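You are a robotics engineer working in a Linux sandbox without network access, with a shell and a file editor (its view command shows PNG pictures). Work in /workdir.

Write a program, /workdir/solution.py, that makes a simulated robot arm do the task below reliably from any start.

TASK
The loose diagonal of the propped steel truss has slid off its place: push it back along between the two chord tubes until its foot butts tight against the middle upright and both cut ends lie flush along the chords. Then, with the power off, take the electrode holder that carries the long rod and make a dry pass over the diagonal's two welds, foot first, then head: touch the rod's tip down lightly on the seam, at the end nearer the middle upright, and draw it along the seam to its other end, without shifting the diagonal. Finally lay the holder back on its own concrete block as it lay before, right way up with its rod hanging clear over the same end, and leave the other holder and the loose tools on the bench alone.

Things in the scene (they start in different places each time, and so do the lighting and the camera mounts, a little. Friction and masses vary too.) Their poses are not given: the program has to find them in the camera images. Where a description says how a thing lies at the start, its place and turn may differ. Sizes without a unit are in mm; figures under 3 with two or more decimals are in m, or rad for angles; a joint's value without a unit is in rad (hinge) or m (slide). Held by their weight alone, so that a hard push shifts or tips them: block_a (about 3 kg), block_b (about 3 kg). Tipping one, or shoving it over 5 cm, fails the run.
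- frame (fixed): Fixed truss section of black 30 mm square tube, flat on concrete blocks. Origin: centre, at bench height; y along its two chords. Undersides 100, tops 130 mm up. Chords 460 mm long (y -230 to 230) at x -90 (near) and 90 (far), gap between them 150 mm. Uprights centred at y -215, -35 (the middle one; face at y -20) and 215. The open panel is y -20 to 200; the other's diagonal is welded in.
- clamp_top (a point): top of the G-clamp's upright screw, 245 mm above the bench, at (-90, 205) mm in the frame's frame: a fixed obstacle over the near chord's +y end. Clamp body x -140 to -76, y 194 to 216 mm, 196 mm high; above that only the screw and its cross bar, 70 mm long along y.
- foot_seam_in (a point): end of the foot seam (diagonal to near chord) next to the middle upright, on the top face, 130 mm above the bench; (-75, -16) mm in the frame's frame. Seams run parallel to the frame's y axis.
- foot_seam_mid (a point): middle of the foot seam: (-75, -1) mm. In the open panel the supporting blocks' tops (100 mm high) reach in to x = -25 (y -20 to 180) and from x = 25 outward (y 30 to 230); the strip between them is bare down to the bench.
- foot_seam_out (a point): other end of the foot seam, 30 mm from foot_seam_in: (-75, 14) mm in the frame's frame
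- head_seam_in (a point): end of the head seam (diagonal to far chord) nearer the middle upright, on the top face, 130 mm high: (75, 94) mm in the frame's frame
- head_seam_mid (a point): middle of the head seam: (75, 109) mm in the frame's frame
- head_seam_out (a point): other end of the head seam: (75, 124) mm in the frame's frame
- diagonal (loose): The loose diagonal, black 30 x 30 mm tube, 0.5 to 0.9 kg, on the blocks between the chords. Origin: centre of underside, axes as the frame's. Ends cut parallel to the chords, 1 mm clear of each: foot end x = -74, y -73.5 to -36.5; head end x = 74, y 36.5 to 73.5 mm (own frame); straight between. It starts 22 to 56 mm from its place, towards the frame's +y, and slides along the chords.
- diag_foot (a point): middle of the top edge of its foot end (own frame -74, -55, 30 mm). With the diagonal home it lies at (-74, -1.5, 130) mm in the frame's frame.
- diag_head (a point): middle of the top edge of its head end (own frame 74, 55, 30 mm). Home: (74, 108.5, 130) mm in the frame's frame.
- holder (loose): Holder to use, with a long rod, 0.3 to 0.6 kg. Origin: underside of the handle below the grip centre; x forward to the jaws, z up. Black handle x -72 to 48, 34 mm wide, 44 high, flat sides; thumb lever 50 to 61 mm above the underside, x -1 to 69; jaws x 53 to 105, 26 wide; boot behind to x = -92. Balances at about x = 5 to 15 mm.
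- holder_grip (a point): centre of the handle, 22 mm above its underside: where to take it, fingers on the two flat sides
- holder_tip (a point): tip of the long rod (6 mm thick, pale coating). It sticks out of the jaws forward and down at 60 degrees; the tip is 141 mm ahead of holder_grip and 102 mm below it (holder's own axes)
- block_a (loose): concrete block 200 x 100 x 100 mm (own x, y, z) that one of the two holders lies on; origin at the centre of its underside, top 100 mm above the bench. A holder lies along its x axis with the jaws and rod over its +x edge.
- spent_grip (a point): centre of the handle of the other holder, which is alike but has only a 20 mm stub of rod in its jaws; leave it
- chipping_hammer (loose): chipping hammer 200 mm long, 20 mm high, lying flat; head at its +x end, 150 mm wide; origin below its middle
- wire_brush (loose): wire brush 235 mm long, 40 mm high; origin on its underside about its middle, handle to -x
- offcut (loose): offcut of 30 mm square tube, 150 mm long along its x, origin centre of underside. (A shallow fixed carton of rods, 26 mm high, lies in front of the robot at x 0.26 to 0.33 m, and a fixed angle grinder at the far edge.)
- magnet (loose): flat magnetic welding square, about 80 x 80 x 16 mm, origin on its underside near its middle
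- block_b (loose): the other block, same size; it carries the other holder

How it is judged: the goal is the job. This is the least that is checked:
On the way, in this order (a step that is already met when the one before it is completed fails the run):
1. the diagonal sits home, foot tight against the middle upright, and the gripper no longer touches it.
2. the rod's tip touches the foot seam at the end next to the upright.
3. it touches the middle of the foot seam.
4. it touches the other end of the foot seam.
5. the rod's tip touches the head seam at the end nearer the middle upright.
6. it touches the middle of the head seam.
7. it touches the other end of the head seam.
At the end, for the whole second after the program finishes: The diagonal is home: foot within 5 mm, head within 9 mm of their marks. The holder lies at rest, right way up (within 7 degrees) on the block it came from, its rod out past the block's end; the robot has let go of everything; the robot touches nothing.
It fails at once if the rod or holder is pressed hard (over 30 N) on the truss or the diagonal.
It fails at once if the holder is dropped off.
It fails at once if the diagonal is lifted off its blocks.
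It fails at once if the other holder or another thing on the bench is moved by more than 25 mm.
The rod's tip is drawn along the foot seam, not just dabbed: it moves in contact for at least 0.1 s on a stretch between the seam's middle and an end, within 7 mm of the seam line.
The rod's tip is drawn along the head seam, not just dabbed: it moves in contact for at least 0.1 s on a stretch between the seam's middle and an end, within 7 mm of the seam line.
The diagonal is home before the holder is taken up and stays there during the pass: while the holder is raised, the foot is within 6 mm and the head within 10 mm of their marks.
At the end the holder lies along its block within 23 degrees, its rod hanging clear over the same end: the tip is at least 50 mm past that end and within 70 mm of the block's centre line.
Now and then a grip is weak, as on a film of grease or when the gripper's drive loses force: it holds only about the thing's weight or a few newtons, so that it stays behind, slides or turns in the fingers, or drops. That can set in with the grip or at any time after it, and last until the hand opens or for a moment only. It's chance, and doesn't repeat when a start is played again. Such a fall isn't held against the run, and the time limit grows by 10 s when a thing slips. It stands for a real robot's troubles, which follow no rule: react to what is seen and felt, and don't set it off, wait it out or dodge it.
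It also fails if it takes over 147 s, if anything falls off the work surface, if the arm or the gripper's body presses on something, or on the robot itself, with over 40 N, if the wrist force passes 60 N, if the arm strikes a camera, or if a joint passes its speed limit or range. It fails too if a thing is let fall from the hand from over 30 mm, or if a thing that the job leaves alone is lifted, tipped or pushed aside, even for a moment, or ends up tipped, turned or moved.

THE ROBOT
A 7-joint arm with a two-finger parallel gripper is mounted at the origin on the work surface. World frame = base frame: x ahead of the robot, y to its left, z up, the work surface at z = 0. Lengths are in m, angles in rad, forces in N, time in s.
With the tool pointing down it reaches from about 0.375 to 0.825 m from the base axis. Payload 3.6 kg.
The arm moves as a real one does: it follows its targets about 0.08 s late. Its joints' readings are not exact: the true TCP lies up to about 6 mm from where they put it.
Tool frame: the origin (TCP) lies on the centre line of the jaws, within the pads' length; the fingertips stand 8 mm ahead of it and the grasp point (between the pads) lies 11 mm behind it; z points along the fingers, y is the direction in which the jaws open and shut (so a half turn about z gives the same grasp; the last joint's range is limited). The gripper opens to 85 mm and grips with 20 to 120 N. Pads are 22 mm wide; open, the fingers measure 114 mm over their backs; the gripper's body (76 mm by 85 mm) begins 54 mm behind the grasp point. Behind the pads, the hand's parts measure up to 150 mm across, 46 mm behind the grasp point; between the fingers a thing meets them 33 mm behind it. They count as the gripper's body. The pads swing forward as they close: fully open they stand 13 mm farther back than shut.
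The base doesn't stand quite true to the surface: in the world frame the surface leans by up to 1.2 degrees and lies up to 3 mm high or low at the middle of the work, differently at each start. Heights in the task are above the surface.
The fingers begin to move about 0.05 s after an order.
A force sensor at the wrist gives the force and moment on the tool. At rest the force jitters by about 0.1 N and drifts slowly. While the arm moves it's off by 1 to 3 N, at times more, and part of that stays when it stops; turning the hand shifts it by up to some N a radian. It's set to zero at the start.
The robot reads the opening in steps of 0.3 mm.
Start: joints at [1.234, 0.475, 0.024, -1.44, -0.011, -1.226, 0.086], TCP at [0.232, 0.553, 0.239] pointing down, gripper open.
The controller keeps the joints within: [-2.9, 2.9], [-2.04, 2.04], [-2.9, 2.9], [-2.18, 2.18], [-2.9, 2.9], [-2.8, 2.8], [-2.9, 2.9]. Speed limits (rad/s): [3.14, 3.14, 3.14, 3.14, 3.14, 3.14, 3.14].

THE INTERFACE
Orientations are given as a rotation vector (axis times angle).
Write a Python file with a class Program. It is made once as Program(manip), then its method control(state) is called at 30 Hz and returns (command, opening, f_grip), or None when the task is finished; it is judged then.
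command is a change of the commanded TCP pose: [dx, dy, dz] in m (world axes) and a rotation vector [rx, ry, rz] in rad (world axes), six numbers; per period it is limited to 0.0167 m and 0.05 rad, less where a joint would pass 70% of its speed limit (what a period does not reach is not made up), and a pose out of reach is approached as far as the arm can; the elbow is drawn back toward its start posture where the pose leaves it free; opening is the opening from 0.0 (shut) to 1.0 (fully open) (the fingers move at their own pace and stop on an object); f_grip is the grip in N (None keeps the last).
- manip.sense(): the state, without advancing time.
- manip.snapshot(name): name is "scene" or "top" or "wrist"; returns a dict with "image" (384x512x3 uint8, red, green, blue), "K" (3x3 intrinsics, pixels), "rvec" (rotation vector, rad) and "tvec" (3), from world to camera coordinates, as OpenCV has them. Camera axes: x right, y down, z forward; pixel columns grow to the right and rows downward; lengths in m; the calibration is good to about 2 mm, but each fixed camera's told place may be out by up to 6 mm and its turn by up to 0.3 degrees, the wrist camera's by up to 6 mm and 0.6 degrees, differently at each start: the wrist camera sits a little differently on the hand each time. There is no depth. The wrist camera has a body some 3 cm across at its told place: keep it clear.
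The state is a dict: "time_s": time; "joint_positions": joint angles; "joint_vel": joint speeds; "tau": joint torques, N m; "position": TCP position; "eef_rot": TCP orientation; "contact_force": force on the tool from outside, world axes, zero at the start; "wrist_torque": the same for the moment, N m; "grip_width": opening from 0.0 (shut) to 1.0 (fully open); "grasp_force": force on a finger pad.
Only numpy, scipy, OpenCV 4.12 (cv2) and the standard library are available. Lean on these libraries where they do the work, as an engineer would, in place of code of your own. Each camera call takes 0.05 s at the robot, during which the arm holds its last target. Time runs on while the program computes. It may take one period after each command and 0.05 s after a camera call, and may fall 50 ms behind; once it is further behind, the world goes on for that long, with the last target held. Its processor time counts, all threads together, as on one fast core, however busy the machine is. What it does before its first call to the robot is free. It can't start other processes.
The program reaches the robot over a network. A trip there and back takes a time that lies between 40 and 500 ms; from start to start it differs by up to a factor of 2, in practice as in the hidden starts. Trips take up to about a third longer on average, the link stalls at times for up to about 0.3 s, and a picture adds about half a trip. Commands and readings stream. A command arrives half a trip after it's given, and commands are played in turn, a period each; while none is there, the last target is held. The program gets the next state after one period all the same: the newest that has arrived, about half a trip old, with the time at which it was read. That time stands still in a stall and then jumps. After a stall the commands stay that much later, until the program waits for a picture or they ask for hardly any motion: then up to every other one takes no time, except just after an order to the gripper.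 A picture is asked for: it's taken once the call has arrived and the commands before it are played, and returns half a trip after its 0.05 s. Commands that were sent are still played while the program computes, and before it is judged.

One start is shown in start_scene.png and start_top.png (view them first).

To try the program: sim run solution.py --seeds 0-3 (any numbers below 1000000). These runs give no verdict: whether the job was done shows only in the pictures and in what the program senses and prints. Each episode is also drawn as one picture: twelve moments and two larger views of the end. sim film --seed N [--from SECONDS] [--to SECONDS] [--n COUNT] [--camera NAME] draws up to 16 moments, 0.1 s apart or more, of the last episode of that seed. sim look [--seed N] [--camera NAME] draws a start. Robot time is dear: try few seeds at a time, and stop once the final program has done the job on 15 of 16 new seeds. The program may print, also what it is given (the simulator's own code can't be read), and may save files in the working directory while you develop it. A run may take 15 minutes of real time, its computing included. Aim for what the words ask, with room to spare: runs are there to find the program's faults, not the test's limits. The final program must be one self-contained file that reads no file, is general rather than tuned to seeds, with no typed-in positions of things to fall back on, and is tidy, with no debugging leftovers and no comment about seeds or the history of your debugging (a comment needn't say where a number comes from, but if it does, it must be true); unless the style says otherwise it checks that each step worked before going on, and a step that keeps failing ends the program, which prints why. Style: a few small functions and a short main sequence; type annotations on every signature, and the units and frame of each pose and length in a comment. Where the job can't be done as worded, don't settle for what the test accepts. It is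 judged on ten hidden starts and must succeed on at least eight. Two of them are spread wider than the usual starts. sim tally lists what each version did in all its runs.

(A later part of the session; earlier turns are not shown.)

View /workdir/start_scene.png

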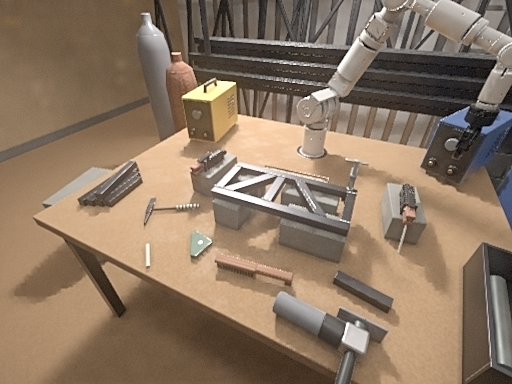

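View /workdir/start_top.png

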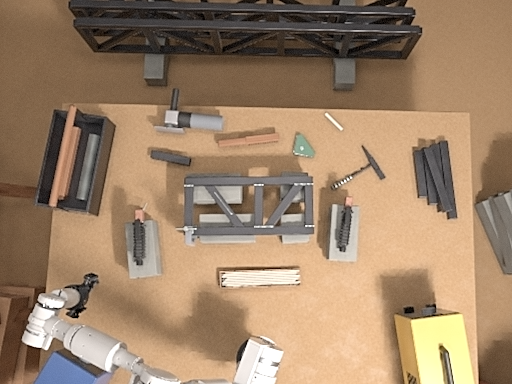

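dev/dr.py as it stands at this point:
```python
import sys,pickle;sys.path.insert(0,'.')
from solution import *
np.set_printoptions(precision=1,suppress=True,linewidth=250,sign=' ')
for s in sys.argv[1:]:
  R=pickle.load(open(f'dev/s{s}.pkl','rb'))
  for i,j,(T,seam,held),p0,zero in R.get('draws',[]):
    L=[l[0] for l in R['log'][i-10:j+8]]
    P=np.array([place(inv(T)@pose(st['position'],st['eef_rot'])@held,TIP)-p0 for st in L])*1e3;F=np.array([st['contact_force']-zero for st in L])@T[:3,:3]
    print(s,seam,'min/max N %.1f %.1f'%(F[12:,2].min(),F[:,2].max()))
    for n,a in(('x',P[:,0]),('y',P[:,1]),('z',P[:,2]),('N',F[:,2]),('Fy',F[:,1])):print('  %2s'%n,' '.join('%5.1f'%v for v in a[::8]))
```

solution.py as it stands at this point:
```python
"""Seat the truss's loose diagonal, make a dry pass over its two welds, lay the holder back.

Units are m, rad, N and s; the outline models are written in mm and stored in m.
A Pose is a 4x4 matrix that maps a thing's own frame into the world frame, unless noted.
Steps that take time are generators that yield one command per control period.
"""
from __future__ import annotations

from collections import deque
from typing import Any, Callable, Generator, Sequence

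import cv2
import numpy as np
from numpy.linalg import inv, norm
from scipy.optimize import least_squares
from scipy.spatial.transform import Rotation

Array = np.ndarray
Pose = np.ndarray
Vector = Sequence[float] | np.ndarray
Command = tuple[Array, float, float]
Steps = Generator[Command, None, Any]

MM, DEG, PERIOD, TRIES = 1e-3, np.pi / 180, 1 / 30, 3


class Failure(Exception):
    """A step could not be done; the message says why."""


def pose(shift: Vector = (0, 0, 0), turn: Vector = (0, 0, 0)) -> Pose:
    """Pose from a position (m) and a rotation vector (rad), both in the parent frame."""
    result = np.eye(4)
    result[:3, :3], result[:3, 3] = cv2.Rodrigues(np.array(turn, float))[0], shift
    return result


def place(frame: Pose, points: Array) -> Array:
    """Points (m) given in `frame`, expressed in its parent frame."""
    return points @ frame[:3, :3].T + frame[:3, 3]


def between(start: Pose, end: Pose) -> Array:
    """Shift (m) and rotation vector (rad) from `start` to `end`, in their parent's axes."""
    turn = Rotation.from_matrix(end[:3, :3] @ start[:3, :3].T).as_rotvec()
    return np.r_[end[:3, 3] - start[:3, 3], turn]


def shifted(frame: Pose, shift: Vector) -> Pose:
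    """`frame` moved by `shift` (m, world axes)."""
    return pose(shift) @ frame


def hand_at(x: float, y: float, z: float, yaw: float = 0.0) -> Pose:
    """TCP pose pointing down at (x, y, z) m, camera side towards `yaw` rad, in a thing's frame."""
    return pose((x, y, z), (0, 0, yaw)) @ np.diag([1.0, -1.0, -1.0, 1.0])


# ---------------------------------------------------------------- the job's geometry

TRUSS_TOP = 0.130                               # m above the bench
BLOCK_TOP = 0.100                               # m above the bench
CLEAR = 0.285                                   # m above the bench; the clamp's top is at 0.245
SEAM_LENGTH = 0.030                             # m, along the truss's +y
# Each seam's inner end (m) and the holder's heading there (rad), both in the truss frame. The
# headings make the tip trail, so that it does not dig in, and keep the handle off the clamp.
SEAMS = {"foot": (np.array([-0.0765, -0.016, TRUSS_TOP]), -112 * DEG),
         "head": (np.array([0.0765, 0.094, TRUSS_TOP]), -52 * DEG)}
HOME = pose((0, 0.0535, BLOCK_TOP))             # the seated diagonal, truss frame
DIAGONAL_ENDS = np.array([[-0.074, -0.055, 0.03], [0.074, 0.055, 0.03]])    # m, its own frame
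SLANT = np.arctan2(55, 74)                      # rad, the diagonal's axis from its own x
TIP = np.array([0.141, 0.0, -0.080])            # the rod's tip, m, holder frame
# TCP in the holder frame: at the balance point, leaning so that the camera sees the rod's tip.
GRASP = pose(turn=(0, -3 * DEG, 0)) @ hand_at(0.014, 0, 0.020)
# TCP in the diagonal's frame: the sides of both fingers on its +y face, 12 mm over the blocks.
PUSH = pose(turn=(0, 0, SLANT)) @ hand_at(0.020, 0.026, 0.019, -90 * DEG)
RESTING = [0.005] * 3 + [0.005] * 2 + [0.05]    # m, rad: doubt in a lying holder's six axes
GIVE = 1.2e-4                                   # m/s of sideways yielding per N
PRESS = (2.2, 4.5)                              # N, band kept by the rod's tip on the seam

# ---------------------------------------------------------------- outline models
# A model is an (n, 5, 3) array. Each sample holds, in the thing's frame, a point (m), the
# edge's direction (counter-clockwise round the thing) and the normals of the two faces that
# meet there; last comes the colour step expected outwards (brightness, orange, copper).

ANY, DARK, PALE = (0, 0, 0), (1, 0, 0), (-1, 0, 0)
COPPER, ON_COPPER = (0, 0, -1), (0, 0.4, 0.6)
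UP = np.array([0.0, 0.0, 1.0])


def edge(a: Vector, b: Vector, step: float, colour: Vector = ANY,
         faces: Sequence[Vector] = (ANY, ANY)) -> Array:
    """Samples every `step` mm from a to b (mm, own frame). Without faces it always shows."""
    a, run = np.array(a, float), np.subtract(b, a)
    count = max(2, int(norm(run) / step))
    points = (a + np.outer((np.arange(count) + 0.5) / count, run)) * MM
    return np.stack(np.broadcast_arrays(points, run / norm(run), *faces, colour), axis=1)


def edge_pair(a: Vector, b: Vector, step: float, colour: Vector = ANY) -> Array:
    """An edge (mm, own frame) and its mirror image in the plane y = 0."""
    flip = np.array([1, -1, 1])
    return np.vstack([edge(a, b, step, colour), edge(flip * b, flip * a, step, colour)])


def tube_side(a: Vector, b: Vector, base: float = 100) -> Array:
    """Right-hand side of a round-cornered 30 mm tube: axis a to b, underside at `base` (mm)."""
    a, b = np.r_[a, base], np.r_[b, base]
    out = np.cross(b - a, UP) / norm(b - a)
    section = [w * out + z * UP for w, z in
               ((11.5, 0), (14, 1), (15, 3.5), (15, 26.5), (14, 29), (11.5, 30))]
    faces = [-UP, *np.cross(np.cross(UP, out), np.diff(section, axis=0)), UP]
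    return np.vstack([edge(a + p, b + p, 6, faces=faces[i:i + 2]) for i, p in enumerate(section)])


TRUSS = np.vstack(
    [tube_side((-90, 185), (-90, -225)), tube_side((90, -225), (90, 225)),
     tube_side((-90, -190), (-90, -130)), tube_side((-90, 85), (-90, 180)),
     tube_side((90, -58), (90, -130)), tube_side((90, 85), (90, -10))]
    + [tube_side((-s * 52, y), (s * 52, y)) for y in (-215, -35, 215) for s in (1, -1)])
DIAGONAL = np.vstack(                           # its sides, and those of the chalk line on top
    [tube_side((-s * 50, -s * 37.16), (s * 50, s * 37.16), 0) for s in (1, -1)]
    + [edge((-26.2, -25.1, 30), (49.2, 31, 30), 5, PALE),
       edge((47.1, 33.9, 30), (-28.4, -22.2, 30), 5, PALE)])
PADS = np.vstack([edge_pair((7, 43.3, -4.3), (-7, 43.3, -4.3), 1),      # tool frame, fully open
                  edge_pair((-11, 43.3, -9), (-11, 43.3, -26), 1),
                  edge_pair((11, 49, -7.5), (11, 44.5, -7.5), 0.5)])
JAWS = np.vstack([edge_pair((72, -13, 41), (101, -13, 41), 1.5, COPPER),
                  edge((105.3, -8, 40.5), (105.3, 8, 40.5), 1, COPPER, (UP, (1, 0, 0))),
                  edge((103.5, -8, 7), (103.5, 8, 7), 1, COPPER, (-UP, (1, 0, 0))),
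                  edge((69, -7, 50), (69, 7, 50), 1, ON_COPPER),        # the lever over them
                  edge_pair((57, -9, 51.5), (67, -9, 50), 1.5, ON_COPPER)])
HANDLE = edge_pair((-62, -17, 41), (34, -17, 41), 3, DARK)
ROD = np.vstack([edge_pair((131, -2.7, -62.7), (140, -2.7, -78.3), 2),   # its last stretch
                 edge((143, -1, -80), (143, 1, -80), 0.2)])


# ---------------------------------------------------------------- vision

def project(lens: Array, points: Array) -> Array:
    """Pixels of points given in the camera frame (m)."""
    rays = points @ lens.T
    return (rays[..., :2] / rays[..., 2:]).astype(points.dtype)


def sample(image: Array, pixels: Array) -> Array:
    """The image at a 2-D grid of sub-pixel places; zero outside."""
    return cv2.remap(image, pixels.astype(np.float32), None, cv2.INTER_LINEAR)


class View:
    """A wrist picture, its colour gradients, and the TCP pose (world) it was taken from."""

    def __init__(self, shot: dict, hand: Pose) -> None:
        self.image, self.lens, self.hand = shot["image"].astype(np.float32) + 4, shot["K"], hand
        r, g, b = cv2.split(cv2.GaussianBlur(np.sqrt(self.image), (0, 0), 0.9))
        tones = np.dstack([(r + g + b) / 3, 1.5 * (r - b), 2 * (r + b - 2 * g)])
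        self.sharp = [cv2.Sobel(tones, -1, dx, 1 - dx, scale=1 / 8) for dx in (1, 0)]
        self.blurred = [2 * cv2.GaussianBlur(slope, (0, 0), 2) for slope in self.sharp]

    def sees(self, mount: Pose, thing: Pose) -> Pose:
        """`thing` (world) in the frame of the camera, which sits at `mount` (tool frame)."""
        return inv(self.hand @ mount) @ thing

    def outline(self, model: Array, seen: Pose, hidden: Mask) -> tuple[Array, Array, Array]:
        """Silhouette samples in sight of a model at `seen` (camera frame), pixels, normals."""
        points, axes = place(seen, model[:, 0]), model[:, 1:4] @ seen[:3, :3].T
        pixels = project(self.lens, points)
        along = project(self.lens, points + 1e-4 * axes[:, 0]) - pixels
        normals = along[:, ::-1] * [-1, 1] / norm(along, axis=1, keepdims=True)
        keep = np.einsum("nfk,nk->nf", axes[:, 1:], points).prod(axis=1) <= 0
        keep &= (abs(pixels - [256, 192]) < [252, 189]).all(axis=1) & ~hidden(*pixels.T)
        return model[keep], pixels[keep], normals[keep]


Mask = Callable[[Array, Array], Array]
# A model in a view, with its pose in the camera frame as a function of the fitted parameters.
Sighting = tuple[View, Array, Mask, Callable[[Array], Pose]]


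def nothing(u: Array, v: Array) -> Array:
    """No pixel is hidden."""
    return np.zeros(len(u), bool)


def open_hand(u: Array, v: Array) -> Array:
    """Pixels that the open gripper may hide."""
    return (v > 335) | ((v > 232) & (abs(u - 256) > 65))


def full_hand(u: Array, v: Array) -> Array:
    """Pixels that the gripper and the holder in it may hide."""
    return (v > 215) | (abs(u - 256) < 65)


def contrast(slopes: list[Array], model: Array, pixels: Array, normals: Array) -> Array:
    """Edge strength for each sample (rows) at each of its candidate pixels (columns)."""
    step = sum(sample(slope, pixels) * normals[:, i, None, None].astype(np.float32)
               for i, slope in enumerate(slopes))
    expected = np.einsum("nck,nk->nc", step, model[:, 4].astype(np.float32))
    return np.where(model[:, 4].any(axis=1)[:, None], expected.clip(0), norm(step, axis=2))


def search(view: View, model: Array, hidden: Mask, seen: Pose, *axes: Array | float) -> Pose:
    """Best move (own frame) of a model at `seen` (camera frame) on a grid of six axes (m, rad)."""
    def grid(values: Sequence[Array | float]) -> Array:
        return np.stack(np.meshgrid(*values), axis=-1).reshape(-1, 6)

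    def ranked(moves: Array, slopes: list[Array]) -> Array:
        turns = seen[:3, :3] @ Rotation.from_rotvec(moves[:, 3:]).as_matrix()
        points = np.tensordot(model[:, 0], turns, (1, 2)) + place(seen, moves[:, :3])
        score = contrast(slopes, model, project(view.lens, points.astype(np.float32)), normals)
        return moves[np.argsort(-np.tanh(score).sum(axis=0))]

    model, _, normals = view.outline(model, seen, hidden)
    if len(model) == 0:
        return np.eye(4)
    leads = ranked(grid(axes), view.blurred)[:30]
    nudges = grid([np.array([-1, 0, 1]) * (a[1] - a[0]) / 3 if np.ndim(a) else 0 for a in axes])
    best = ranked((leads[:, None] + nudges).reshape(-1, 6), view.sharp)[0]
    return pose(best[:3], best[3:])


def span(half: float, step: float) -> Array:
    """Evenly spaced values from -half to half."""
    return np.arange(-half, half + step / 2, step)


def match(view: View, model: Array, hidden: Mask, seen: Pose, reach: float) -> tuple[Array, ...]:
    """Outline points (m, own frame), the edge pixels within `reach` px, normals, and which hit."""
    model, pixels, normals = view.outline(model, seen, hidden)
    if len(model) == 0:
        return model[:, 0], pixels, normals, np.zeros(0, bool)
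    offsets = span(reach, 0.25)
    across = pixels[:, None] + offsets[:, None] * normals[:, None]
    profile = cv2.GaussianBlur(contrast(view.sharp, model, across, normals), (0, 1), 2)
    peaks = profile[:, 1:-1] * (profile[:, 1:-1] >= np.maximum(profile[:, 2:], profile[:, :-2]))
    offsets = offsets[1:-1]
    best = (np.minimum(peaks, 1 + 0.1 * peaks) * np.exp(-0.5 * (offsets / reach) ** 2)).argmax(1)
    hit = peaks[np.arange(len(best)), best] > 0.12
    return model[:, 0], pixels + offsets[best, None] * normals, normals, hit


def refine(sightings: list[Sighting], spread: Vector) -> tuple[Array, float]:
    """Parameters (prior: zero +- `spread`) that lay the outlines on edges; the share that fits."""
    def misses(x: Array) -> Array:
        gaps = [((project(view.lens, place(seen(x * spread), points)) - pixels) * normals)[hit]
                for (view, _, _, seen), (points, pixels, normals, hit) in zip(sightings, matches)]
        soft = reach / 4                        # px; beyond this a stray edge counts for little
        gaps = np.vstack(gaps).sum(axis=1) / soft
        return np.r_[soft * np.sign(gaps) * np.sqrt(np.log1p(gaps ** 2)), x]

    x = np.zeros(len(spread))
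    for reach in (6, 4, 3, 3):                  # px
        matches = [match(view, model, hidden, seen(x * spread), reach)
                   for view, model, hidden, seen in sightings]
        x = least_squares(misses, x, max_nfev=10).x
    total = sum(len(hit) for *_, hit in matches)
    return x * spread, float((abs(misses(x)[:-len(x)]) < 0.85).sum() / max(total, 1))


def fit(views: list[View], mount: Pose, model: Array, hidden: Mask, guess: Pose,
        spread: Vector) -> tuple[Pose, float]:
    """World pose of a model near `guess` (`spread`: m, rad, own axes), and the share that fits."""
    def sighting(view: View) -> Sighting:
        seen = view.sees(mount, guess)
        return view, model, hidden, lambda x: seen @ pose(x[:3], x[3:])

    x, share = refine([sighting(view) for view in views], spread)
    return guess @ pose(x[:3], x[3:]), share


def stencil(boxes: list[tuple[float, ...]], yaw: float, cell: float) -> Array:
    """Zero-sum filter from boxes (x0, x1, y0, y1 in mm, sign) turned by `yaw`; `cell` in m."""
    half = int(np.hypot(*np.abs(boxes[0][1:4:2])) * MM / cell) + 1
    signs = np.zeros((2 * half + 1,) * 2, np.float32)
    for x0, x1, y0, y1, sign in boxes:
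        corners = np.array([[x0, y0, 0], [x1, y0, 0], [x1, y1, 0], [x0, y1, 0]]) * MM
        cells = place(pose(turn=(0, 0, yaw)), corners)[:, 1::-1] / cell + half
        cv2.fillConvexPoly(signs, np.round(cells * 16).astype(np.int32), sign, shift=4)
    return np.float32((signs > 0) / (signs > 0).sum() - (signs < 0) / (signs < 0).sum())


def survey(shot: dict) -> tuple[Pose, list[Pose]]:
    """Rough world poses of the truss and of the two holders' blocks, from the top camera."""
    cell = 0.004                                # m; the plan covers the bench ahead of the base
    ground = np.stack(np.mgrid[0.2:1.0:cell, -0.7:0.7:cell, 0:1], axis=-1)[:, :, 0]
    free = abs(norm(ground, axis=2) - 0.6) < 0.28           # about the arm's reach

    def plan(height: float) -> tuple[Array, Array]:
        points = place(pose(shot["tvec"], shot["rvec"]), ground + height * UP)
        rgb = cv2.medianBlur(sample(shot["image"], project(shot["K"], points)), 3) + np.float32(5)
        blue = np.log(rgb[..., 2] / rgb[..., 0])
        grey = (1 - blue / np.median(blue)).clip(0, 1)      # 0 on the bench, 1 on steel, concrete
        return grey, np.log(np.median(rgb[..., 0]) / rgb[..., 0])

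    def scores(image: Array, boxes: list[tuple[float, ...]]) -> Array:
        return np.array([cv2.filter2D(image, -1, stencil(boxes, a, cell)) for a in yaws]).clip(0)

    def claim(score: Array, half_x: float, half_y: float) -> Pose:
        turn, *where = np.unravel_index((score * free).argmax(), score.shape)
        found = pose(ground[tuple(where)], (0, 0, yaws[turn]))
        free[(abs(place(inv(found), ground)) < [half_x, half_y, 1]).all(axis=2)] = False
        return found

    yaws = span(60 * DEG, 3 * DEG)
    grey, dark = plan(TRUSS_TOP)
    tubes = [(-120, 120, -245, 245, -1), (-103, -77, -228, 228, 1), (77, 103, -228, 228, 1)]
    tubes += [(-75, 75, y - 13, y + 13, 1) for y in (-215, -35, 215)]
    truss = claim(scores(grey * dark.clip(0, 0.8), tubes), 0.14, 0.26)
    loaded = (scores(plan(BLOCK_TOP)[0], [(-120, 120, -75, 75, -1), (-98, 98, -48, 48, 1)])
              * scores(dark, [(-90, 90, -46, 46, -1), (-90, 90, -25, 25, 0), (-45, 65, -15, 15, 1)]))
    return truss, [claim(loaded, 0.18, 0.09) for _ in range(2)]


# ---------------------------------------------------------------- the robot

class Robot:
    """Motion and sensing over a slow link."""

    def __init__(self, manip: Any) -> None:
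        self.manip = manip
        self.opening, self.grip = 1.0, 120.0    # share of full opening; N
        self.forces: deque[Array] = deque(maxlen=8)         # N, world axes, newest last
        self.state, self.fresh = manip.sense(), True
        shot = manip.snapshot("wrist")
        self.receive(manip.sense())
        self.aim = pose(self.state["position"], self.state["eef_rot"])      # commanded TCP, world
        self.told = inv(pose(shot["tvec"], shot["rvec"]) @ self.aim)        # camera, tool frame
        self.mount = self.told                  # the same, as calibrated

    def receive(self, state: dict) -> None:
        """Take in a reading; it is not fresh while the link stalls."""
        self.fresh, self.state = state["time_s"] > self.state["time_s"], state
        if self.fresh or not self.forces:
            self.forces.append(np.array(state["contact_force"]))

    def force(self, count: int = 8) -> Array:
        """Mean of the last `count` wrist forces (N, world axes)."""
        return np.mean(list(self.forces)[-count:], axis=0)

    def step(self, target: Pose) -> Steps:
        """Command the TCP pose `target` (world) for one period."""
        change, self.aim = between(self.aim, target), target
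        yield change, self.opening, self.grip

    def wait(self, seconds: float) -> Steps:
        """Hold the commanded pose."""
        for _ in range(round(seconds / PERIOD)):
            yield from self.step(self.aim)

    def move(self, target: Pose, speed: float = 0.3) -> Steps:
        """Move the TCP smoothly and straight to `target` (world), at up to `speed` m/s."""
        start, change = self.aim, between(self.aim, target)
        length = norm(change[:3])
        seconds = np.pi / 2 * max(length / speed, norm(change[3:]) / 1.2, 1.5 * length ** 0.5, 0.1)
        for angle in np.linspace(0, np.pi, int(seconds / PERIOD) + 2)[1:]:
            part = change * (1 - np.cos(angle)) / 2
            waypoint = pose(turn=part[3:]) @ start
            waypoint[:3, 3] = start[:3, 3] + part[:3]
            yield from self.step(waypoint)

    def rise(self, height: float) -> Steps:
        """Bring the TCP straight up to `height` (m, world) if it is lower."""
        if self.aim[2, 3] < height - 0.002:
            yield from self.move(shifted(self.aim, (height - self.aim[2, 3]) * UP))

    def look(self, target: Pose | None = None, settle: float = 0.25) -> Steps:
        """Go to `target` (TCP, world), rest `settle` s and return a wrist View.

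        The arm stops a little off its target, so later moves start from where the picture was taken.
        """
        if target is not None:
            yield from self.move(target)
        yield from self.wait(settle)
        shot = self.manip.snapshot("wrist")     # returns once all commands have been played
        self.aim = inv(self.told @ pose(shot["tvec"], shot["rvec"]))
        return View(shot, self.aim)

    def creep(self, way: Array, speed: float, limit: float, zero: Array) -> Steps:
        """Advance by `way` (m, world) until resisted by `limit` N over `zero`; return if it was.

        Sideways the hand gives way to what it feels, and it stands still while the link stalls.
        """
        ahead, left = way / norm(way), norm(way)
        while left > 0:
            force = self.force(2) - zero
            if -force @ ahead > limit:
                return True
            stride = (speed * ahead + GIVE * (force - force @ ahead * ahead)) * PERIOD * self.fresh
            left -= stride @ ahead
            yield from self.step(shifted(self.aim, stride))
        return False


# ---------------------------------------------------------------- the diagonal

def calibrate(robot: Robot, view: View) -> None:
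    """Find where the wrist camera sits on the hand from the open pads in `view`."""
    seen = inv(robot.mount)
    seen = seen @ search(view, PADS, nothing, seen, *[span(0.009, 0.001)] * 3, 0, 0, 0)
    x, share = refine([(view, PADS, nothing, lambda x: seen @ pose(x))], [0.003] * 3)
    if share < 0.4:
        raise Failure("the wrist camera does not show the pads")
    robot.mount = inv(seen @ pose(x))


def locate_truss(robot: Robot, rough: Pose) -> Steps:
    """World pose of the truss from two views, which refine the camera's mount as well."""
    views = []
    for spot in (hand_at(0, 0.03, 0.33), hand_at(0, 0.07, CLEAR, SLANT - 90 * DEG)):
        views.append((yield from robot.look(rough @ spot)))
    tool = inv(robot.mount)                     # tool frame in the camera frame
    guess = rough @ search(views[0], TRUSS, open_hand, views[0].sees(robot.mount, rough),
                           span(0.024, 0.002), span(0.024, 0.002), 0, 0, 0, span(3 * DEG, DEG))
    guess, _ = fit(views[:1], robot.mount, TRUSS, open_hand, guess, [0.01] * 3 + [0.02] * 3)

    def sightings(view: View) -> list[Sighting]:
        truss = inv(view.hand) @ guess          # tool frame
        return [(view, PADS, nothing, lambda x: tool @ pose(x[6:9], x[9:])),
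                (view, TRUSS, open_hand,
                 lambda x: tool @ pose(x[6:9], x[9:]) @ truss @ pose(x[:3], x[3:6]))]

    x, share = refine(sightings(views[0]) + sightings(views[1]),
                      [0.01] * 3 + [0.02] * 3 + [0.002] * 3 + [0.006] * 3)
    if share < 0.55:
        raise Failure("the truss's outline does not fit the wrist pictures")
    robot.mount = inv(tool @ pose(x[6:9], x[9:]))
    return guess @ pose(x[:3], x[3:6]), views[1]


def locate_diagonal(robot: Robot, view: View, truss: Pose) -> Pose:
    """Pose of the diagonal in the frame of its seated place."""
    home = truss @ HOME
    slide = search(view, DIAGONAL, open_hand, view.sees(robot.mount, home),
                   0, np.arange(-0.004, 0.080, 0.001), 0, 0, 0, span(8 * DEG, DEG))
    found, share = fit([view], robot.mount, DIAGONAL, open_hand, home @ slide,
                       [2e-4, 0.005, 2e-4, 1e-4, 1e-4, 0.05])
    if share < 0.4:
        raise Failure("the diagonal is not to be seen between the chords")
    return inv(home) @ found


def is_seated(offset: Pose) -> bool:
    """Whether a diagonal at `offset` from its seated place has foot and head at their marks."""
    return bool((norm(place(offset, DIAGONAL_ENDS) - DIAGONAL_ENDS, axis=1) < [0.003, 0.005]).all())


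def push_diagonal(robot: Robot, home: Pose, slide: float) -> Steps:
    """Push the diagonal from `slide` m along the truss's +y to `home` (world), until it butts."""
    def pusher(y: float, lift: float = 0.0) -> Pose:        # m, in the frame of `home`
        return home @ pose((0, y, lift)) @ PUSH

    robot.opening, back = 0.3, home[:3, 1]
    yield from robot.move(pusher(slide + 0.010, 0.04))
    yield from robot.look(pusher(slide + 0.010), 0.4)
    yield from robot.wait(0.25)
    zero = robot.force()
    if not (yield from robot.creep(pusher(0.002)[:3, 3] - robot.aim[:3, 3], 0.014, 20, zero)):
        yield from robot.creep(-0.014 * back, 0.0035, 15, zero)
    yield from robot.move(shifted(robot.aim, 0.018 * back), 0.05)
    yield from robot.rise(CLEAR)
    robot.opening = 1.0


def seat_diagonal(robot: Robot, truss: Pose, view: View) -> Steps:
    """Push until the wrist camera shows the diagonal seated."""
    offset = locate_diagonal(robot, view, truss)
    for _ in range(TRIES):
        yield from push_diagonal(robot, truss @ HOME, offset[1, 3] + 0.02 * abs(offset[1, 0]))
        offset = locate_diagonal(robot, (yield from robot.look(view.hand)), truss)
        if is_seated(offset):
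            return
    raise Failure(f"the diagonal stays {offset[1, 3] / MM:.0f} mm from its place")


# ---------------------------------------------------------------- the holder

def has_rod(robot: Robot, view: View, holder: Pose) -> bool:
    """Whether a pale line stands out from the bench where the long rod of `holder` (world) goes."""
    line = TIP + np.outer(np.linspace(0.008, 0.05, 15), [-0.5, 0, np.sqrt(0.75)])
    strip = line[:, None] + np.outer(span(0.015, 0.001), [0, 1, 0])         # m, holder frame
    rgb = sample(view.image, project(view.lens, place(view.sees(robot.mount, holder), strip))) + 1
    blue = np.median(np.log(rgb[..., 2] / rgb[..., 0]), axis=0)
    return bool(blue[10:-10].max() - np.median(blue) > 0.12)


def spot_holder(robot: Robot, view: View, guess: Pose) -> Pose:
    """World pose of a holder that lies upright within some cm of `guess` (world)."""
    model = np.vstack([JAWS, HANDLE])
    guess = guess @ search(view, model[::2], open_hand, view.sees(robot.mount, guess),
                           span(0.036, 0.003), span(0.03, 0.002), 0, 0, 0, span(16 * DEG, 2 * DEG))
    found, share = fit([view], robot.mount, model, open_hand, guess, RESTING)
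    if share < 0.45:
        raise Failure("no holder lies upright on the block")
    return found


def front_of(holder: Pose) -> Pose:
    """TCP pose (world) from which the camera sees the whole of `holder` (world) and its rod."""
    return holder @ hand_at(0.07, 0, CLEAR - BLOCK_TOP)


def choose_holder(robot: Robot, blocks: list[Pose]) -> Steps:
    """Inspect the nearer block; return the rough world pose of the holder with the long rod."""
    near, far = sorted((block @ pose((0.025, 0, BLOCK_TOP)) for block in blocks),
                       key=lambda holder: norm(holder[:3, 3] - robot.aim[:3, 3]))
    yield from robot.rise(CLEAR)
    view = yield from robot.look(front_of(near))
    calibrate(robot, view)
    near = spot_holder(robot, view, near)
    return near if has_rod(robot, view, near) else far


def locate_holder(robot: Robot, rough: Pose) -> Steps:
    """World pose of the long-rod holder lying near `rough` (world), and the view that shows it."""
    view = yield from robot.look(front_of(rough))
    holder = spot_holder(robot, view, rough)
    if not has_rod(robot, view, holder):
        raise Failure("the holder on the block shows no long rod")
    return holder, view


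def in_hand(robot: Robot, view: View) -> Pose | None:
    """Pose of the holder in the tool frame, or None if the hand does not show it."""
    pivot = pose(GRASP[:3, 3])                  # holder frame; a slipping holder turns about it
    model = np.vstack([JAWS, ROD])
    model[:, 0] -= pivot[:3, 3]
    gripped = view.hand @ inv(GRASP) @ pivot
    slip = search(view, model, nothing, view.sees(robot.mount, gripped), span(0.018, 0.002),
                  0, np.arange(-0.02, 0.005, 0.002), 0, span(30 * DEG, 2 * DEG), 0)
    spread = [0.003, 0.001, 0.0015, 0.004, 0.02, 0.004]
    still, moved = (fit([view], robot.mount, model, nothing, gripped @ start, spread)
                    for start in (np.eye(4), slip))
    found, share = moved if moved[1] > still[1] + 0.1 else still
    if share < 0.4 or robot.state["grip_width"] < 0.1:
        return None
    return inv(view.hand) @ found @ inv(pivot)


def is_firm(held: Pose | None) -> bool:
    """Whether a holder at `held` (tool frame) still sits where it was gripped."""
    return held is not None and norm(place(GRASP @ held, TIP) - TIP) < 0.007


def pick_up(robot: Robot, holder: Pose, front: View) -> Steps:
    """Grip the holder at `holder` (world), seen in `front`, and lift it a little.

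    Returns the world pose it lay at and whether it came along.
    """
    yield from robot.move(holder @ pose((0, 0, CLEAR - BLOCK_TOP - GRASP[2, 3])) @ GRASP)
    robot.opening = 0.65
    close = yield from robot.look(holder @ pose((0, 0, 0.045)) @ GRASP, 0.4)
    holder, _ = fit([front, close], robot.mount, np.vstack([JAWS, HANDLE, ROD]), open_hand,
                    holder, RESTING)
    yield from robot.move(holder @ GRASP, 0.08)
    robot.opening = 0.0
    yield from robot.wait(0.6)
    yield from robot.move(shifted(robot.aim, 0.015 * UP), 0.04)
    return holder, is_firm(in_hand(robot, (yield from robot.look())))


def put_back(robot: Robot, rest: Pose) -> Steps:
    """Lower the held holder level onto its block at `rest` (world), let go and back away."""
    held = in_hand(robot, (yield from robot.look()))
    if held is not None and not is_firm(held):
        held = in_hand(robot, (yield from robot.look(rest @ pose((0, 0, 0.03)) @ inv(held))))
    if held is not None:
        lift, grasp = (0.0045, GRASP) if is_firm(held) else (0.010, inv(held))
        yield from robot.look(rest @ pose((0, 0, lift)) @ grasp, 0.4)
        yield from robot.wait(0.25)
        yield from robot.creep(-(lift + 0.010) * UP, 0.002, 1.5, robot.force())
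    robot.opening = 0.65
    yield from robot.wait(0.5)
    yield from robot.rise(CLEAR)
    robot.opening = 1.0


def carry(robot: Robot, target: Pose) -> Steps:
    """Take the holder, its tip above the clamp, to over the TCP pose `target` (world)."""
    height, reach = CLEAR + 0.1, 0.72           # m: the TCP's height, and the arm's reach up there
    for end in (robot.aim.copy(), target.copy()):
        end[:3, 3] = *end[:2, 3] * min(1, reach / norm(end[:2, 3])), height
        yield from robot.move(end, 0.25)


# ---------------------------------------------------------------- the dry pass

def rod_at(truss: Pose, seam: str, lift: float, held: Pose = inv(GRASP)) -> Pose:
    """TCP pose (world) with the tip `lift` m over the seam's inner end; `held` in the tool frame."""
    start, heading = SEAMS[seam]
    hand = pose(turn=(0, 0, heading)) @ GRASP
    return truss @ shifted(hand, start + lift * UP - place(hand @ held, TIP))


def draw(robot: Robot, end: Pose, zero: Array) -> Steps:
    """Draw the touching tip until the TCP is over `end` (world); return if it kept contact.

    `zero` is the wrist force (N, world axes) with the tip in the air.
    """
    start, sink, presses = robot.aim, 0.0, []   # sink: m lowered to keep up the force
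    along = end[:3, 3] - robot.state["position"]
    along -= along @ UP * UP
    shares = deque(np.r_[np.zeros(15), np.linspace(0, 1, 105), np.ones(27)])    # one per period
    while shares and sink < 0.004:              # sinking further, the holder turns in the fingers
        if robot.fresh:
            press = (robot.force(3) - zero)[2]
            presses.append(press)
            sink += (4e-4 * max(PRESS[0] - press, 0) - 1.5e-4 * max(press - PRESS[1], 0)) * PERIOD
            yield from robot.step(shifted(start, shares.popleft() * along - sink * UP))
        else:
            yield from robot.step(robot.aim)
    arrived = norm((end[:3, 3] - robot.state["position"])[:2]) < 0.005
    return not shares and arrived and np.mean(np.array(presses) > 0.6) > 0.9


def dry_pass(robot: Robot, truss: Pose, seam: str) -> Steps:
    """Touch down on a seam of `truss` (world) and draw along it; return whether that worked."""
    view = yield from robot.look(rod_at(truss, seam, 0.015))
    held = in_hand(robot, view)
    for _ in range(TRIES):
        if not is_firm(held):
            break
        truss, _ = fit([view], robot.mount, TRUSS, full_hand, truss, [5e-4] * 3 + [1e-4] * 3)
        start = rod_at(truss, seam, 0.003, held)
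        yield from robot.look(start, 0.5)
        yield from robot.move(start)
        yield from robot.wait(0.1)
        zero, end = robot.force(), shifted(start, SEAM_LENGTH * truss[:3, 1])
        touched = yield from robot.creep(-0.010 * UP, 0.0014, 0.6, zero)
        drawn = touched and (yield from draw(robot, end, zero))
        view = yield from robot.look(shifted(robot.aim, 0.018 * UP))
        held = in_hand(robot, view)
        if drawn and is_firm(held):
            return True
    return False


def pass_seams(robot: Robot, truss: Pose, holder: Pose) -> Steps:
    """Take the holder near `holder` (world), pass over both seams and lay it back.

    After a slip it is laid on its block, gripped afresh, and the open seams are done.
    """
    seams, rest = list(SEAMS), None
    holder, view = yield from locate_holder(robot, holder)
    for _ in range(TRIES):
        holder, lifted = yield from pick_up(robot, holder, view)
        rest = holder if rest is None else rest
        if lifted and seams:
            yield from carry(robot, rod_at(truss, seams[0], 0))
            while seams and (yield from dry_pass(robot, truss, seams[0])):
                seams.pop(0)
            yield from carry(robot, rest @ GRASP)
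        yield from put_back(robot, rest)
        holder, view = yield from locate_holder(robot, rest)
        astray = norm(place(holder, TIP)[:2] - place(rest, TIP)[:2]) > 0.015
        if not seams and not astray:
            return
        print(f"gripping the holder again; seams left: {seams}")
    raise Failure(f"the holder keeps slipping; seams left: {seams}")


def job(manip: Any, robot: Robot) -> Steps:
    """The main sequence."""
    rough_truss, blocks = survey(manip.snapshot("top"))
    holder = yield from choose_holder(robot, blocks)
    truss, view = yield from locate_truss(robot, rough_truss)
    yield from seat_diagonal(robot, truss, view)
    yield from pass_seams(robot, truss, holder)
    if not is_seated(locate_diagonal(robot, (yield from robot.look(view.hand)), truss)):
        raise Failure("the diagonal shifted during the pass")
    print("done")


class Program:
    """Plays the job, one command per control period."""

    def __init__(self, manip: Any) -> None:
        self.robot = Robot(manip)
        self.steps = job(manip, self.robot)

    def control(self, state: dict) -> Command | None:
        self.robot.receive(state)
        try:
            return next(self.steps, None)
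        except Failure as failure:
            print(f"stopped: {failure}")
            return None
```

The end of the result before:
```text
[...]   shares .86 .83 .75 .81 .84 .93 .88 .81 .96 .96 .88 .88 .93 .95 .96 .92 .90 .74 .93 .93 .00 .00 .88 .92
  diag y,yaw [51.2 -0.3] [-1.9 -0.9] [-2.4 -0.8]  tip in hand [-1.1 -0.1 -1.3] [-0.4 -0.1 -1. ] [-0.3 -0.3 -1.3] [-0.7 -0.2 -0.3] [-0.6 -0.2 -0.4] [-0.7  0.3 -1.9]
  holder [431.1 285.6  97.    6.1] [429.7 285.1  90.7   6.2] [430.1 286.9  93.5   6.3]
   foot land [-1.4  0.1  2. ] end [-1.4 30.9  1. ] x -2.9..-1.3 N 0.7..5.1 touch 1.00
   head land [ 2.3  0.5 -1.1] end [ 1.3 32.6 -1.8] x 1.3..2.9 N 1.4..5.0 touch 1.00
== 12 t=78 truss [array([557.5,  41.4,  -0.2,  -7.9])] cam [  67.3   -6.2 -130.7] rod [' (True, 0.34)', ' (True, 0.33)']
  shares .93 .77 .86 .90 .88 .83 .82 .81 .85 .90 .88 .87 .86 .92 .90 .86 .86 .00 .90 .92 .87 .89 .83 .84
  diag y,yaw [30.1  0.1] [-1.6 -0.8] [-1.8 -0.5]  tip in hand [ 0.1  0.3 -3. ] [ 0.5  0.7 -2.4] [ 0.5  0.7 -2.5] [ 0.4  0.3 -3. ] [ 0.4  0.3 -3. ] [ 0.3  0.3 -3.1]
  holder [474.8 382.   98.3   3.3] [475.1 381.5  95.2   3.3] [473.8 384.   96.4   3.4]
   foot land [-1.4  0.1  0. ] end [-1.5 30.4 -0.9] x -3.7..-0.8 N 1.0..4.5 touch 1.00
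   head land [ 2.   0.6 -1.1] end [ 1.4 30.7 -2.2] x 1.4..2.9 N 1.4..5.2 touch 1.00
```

```bash
cd /workdir; python3 - <<'E'
s=open('solution.py').read()
def rep(a,b,new):
    global s
    i=s.index(a);j=s.index(b,i);s=s[:i]+new+s[j:]
s=s.replace("np.array([0.0765, 0.094","np.array([0.076, 0.094").replace("< [0.003, 0.005]","< [0.0035, 0.006]")
s=s.replace("""# headings make the tip trail, so that it does not dig in, and keep the handle off the clamp.
""","""# tip leans a millimetre or so to the chord, whose edge bears it best. The headings make it
# trail, so that it does not dig in, and keep the handle off the clamp.
""")
s=s.replace("SEAM_LENGTH = ","CLAMP = np.array([-0.090, 0.205, 0.245])        # top of its screw, m, truss frame\nSEAM_LENGTH = ").replace("# m above the bench; the clamp's top is at 0.245","# m above the bench: the TCP passes over the clamp")
rep("def pick_up(","# ---------------------------------------------------------------- the dry",'''def way_up(truss: Pose, holder: Pose) -> Array:
    """Path (m per m of height, world) off a lying holder: up, leaning away from a clamp close by."""
    x, y, _ = place(inv(holder) @ truss, CLAMP)
    crowded = -0.1 < x < 0.22 and abs(y) < 0.14
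    return UP - 0.2 * crowded * np.sign(y) * holder[:3, 1]


def pick_up(robot: Robot, holder: Pose, front: View, way: Array) -> Steps:
    """Come down `way` (world), grip the holder at `holder` (world; seen in `front`) and lift it.

    Returns the world pose it lay at and whether it came along.
    """
    yield from robot.move(shifted(holder @ GRASP, (CLEAR - BLOCK_TOP - GRASP[2, 3]) * way))
    robot.opening = STRADDLE
    close = yield from robot.look(shifted(holder @ GRASP, 0.045 * way), 0.4)
    holder, _ = fit([front, close], robot.mount, np.vstack([JAWS, HANDLE, ROD]), open_hand,
                    holder, RESTING)
    yield from robot.move(holder @ GRASP, 0.08)
    robot.opening = 0.0
    yield from robot.wait(0.6)
    yield from robot.move(shifted(robot.aim, 0.015 * UP), 0.04)
    return holder, is_firm(in_hand(robot, (yield from robot.look())))


def carry(robot: Robot, way: Array, target: Pose) -> Steps:
    """Raise the holder along `way` (world) and take it to over the TCP pose `target` (world)."""
    reach = 0.72                                # m from the base axis, at that height
    for end in (shifted(robot.aim, (CARRY - robot.aim[2, 3]) * way), target.copy()):
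        end[:3, 3] = *end[:2, 3] * min(1, reach / norm(end[:2, 3])), CARRY
        yield from robot.move(end, 0.25)


def put_back(robot: Robot, rest: Pose, way: Array) -> Steps:
    """Lower the holder level onto its block at `rest` (world), let go, leave along `way` (world)."""
    held = in_hand(robot, (yield from robot.look()))
    if held is not None and not is_firm(held):
        held = in_hand(robot, (yield from robot.look(shifted(rest @ inv(held), 0.025 * way))))
    if held is not None:
        lift, grasp = (0.0045, GRASP) if is_firm(held) else (0.009, inv(held))
        yield from robot.look(shifted(rest @ grasp, lift * UP), 0.4)
        yield from robot.wait(0.25)
        yield from robot.creep(-(lift + 0.010) * UP, 0.002, 1.5, robot.force())
    robot.opening = STRADDLE
    yield from robot.wait(0.5)
    yield from robot.move(shifted(robot.aim, max(CLEAR - robot.aim[2, 3], 0) * way))
    robot.opening = 1.0


''')
s=s.replace("CLAMP = np","CARRY = CLEAR + 0.1                             # m above the bench: so does the held rod's tip\nCLAMP = np")
s=s.replace("RESTING = ","STRADDLE = 0.7                                  # opening that clears the handle by 12 mm a side\nRESTING = ",1)
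rep("    holder, view = yield from locate_holder(robot, holder)\n    for","        holder, view = yield from locate_holder(robot, rest)",'''    holder, view = yield from locate_holder(robot, holder)
    way = way_up(truss, holder)
    for _ in range(TRIES):
        holder, firm = yield from pick_up(robot, holder, view, way)
        rest = holder if rest is None else rest
        if firm and seams:
            yield from carry(robot, way, rod_at(truss, seams[0], 0))
            firm = is_firm(in_hand(robot, (yield from robot.look())))
            while firm and seams and (yield from dry_pass(robot, truss, seams[0])):
                seams.pop(0)
            yield from carry(robot, UP, shifted(rest @ GRASP, (CARRY - BLOCK_TOP) * way))
        yield from put_back(robot, rest, way)
''')
s=s.replace('"no holder lies upright on the block"','"no holder lies upright on the block: it is missing or has fallen"')
open('solution.py','w').write(s)
E
cat > dev/tip.py <<'E'
import sys,pickle;sys.path.insert(0,'.')
from solution import *
ims=[];k=6
for s in sys.argv[1:]:
    R=pickle.load(open(f'dev/s{s}.pkl','rb'))
    for i,j,(T,seam,held),p0,zero in R['draws'][:2]:
        sh,hand,_,_=[x for x in R['shots'] if x[2]<i][-1]
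        im=cv2.resize(sh['image'][:70,206:306,::-1],None,fx=k,fy=k,interpolation=cv2.INTER_CUBIC);p0=p0.copy();p0[0]=np.sign(p0[0])*.075
        for d in np.arange(-.015,.031,.0025):
            p=project(sh['K'],place(inv(hand@R['mount'])@T,p0+[0,d,0]));cv2.circle(im,tuple(((p-[206,0]+.5)*k).astype(int)),5 if abs(d)<1e-6 else 2,(0,0,255),-1)
        cv2.putText(im,f'{s} {seam}',(5,30),0,1,(0,255,255),2);ims.append(im)
cv2.imwrite('dev/a.png',np.vstack([np.hstack(ims[i:i+4]) for i in range(0,len(ims),4)]))
E
python3 dev/tip.py 7 8 9 10 11 12
```

View /workdir/dev/a.png

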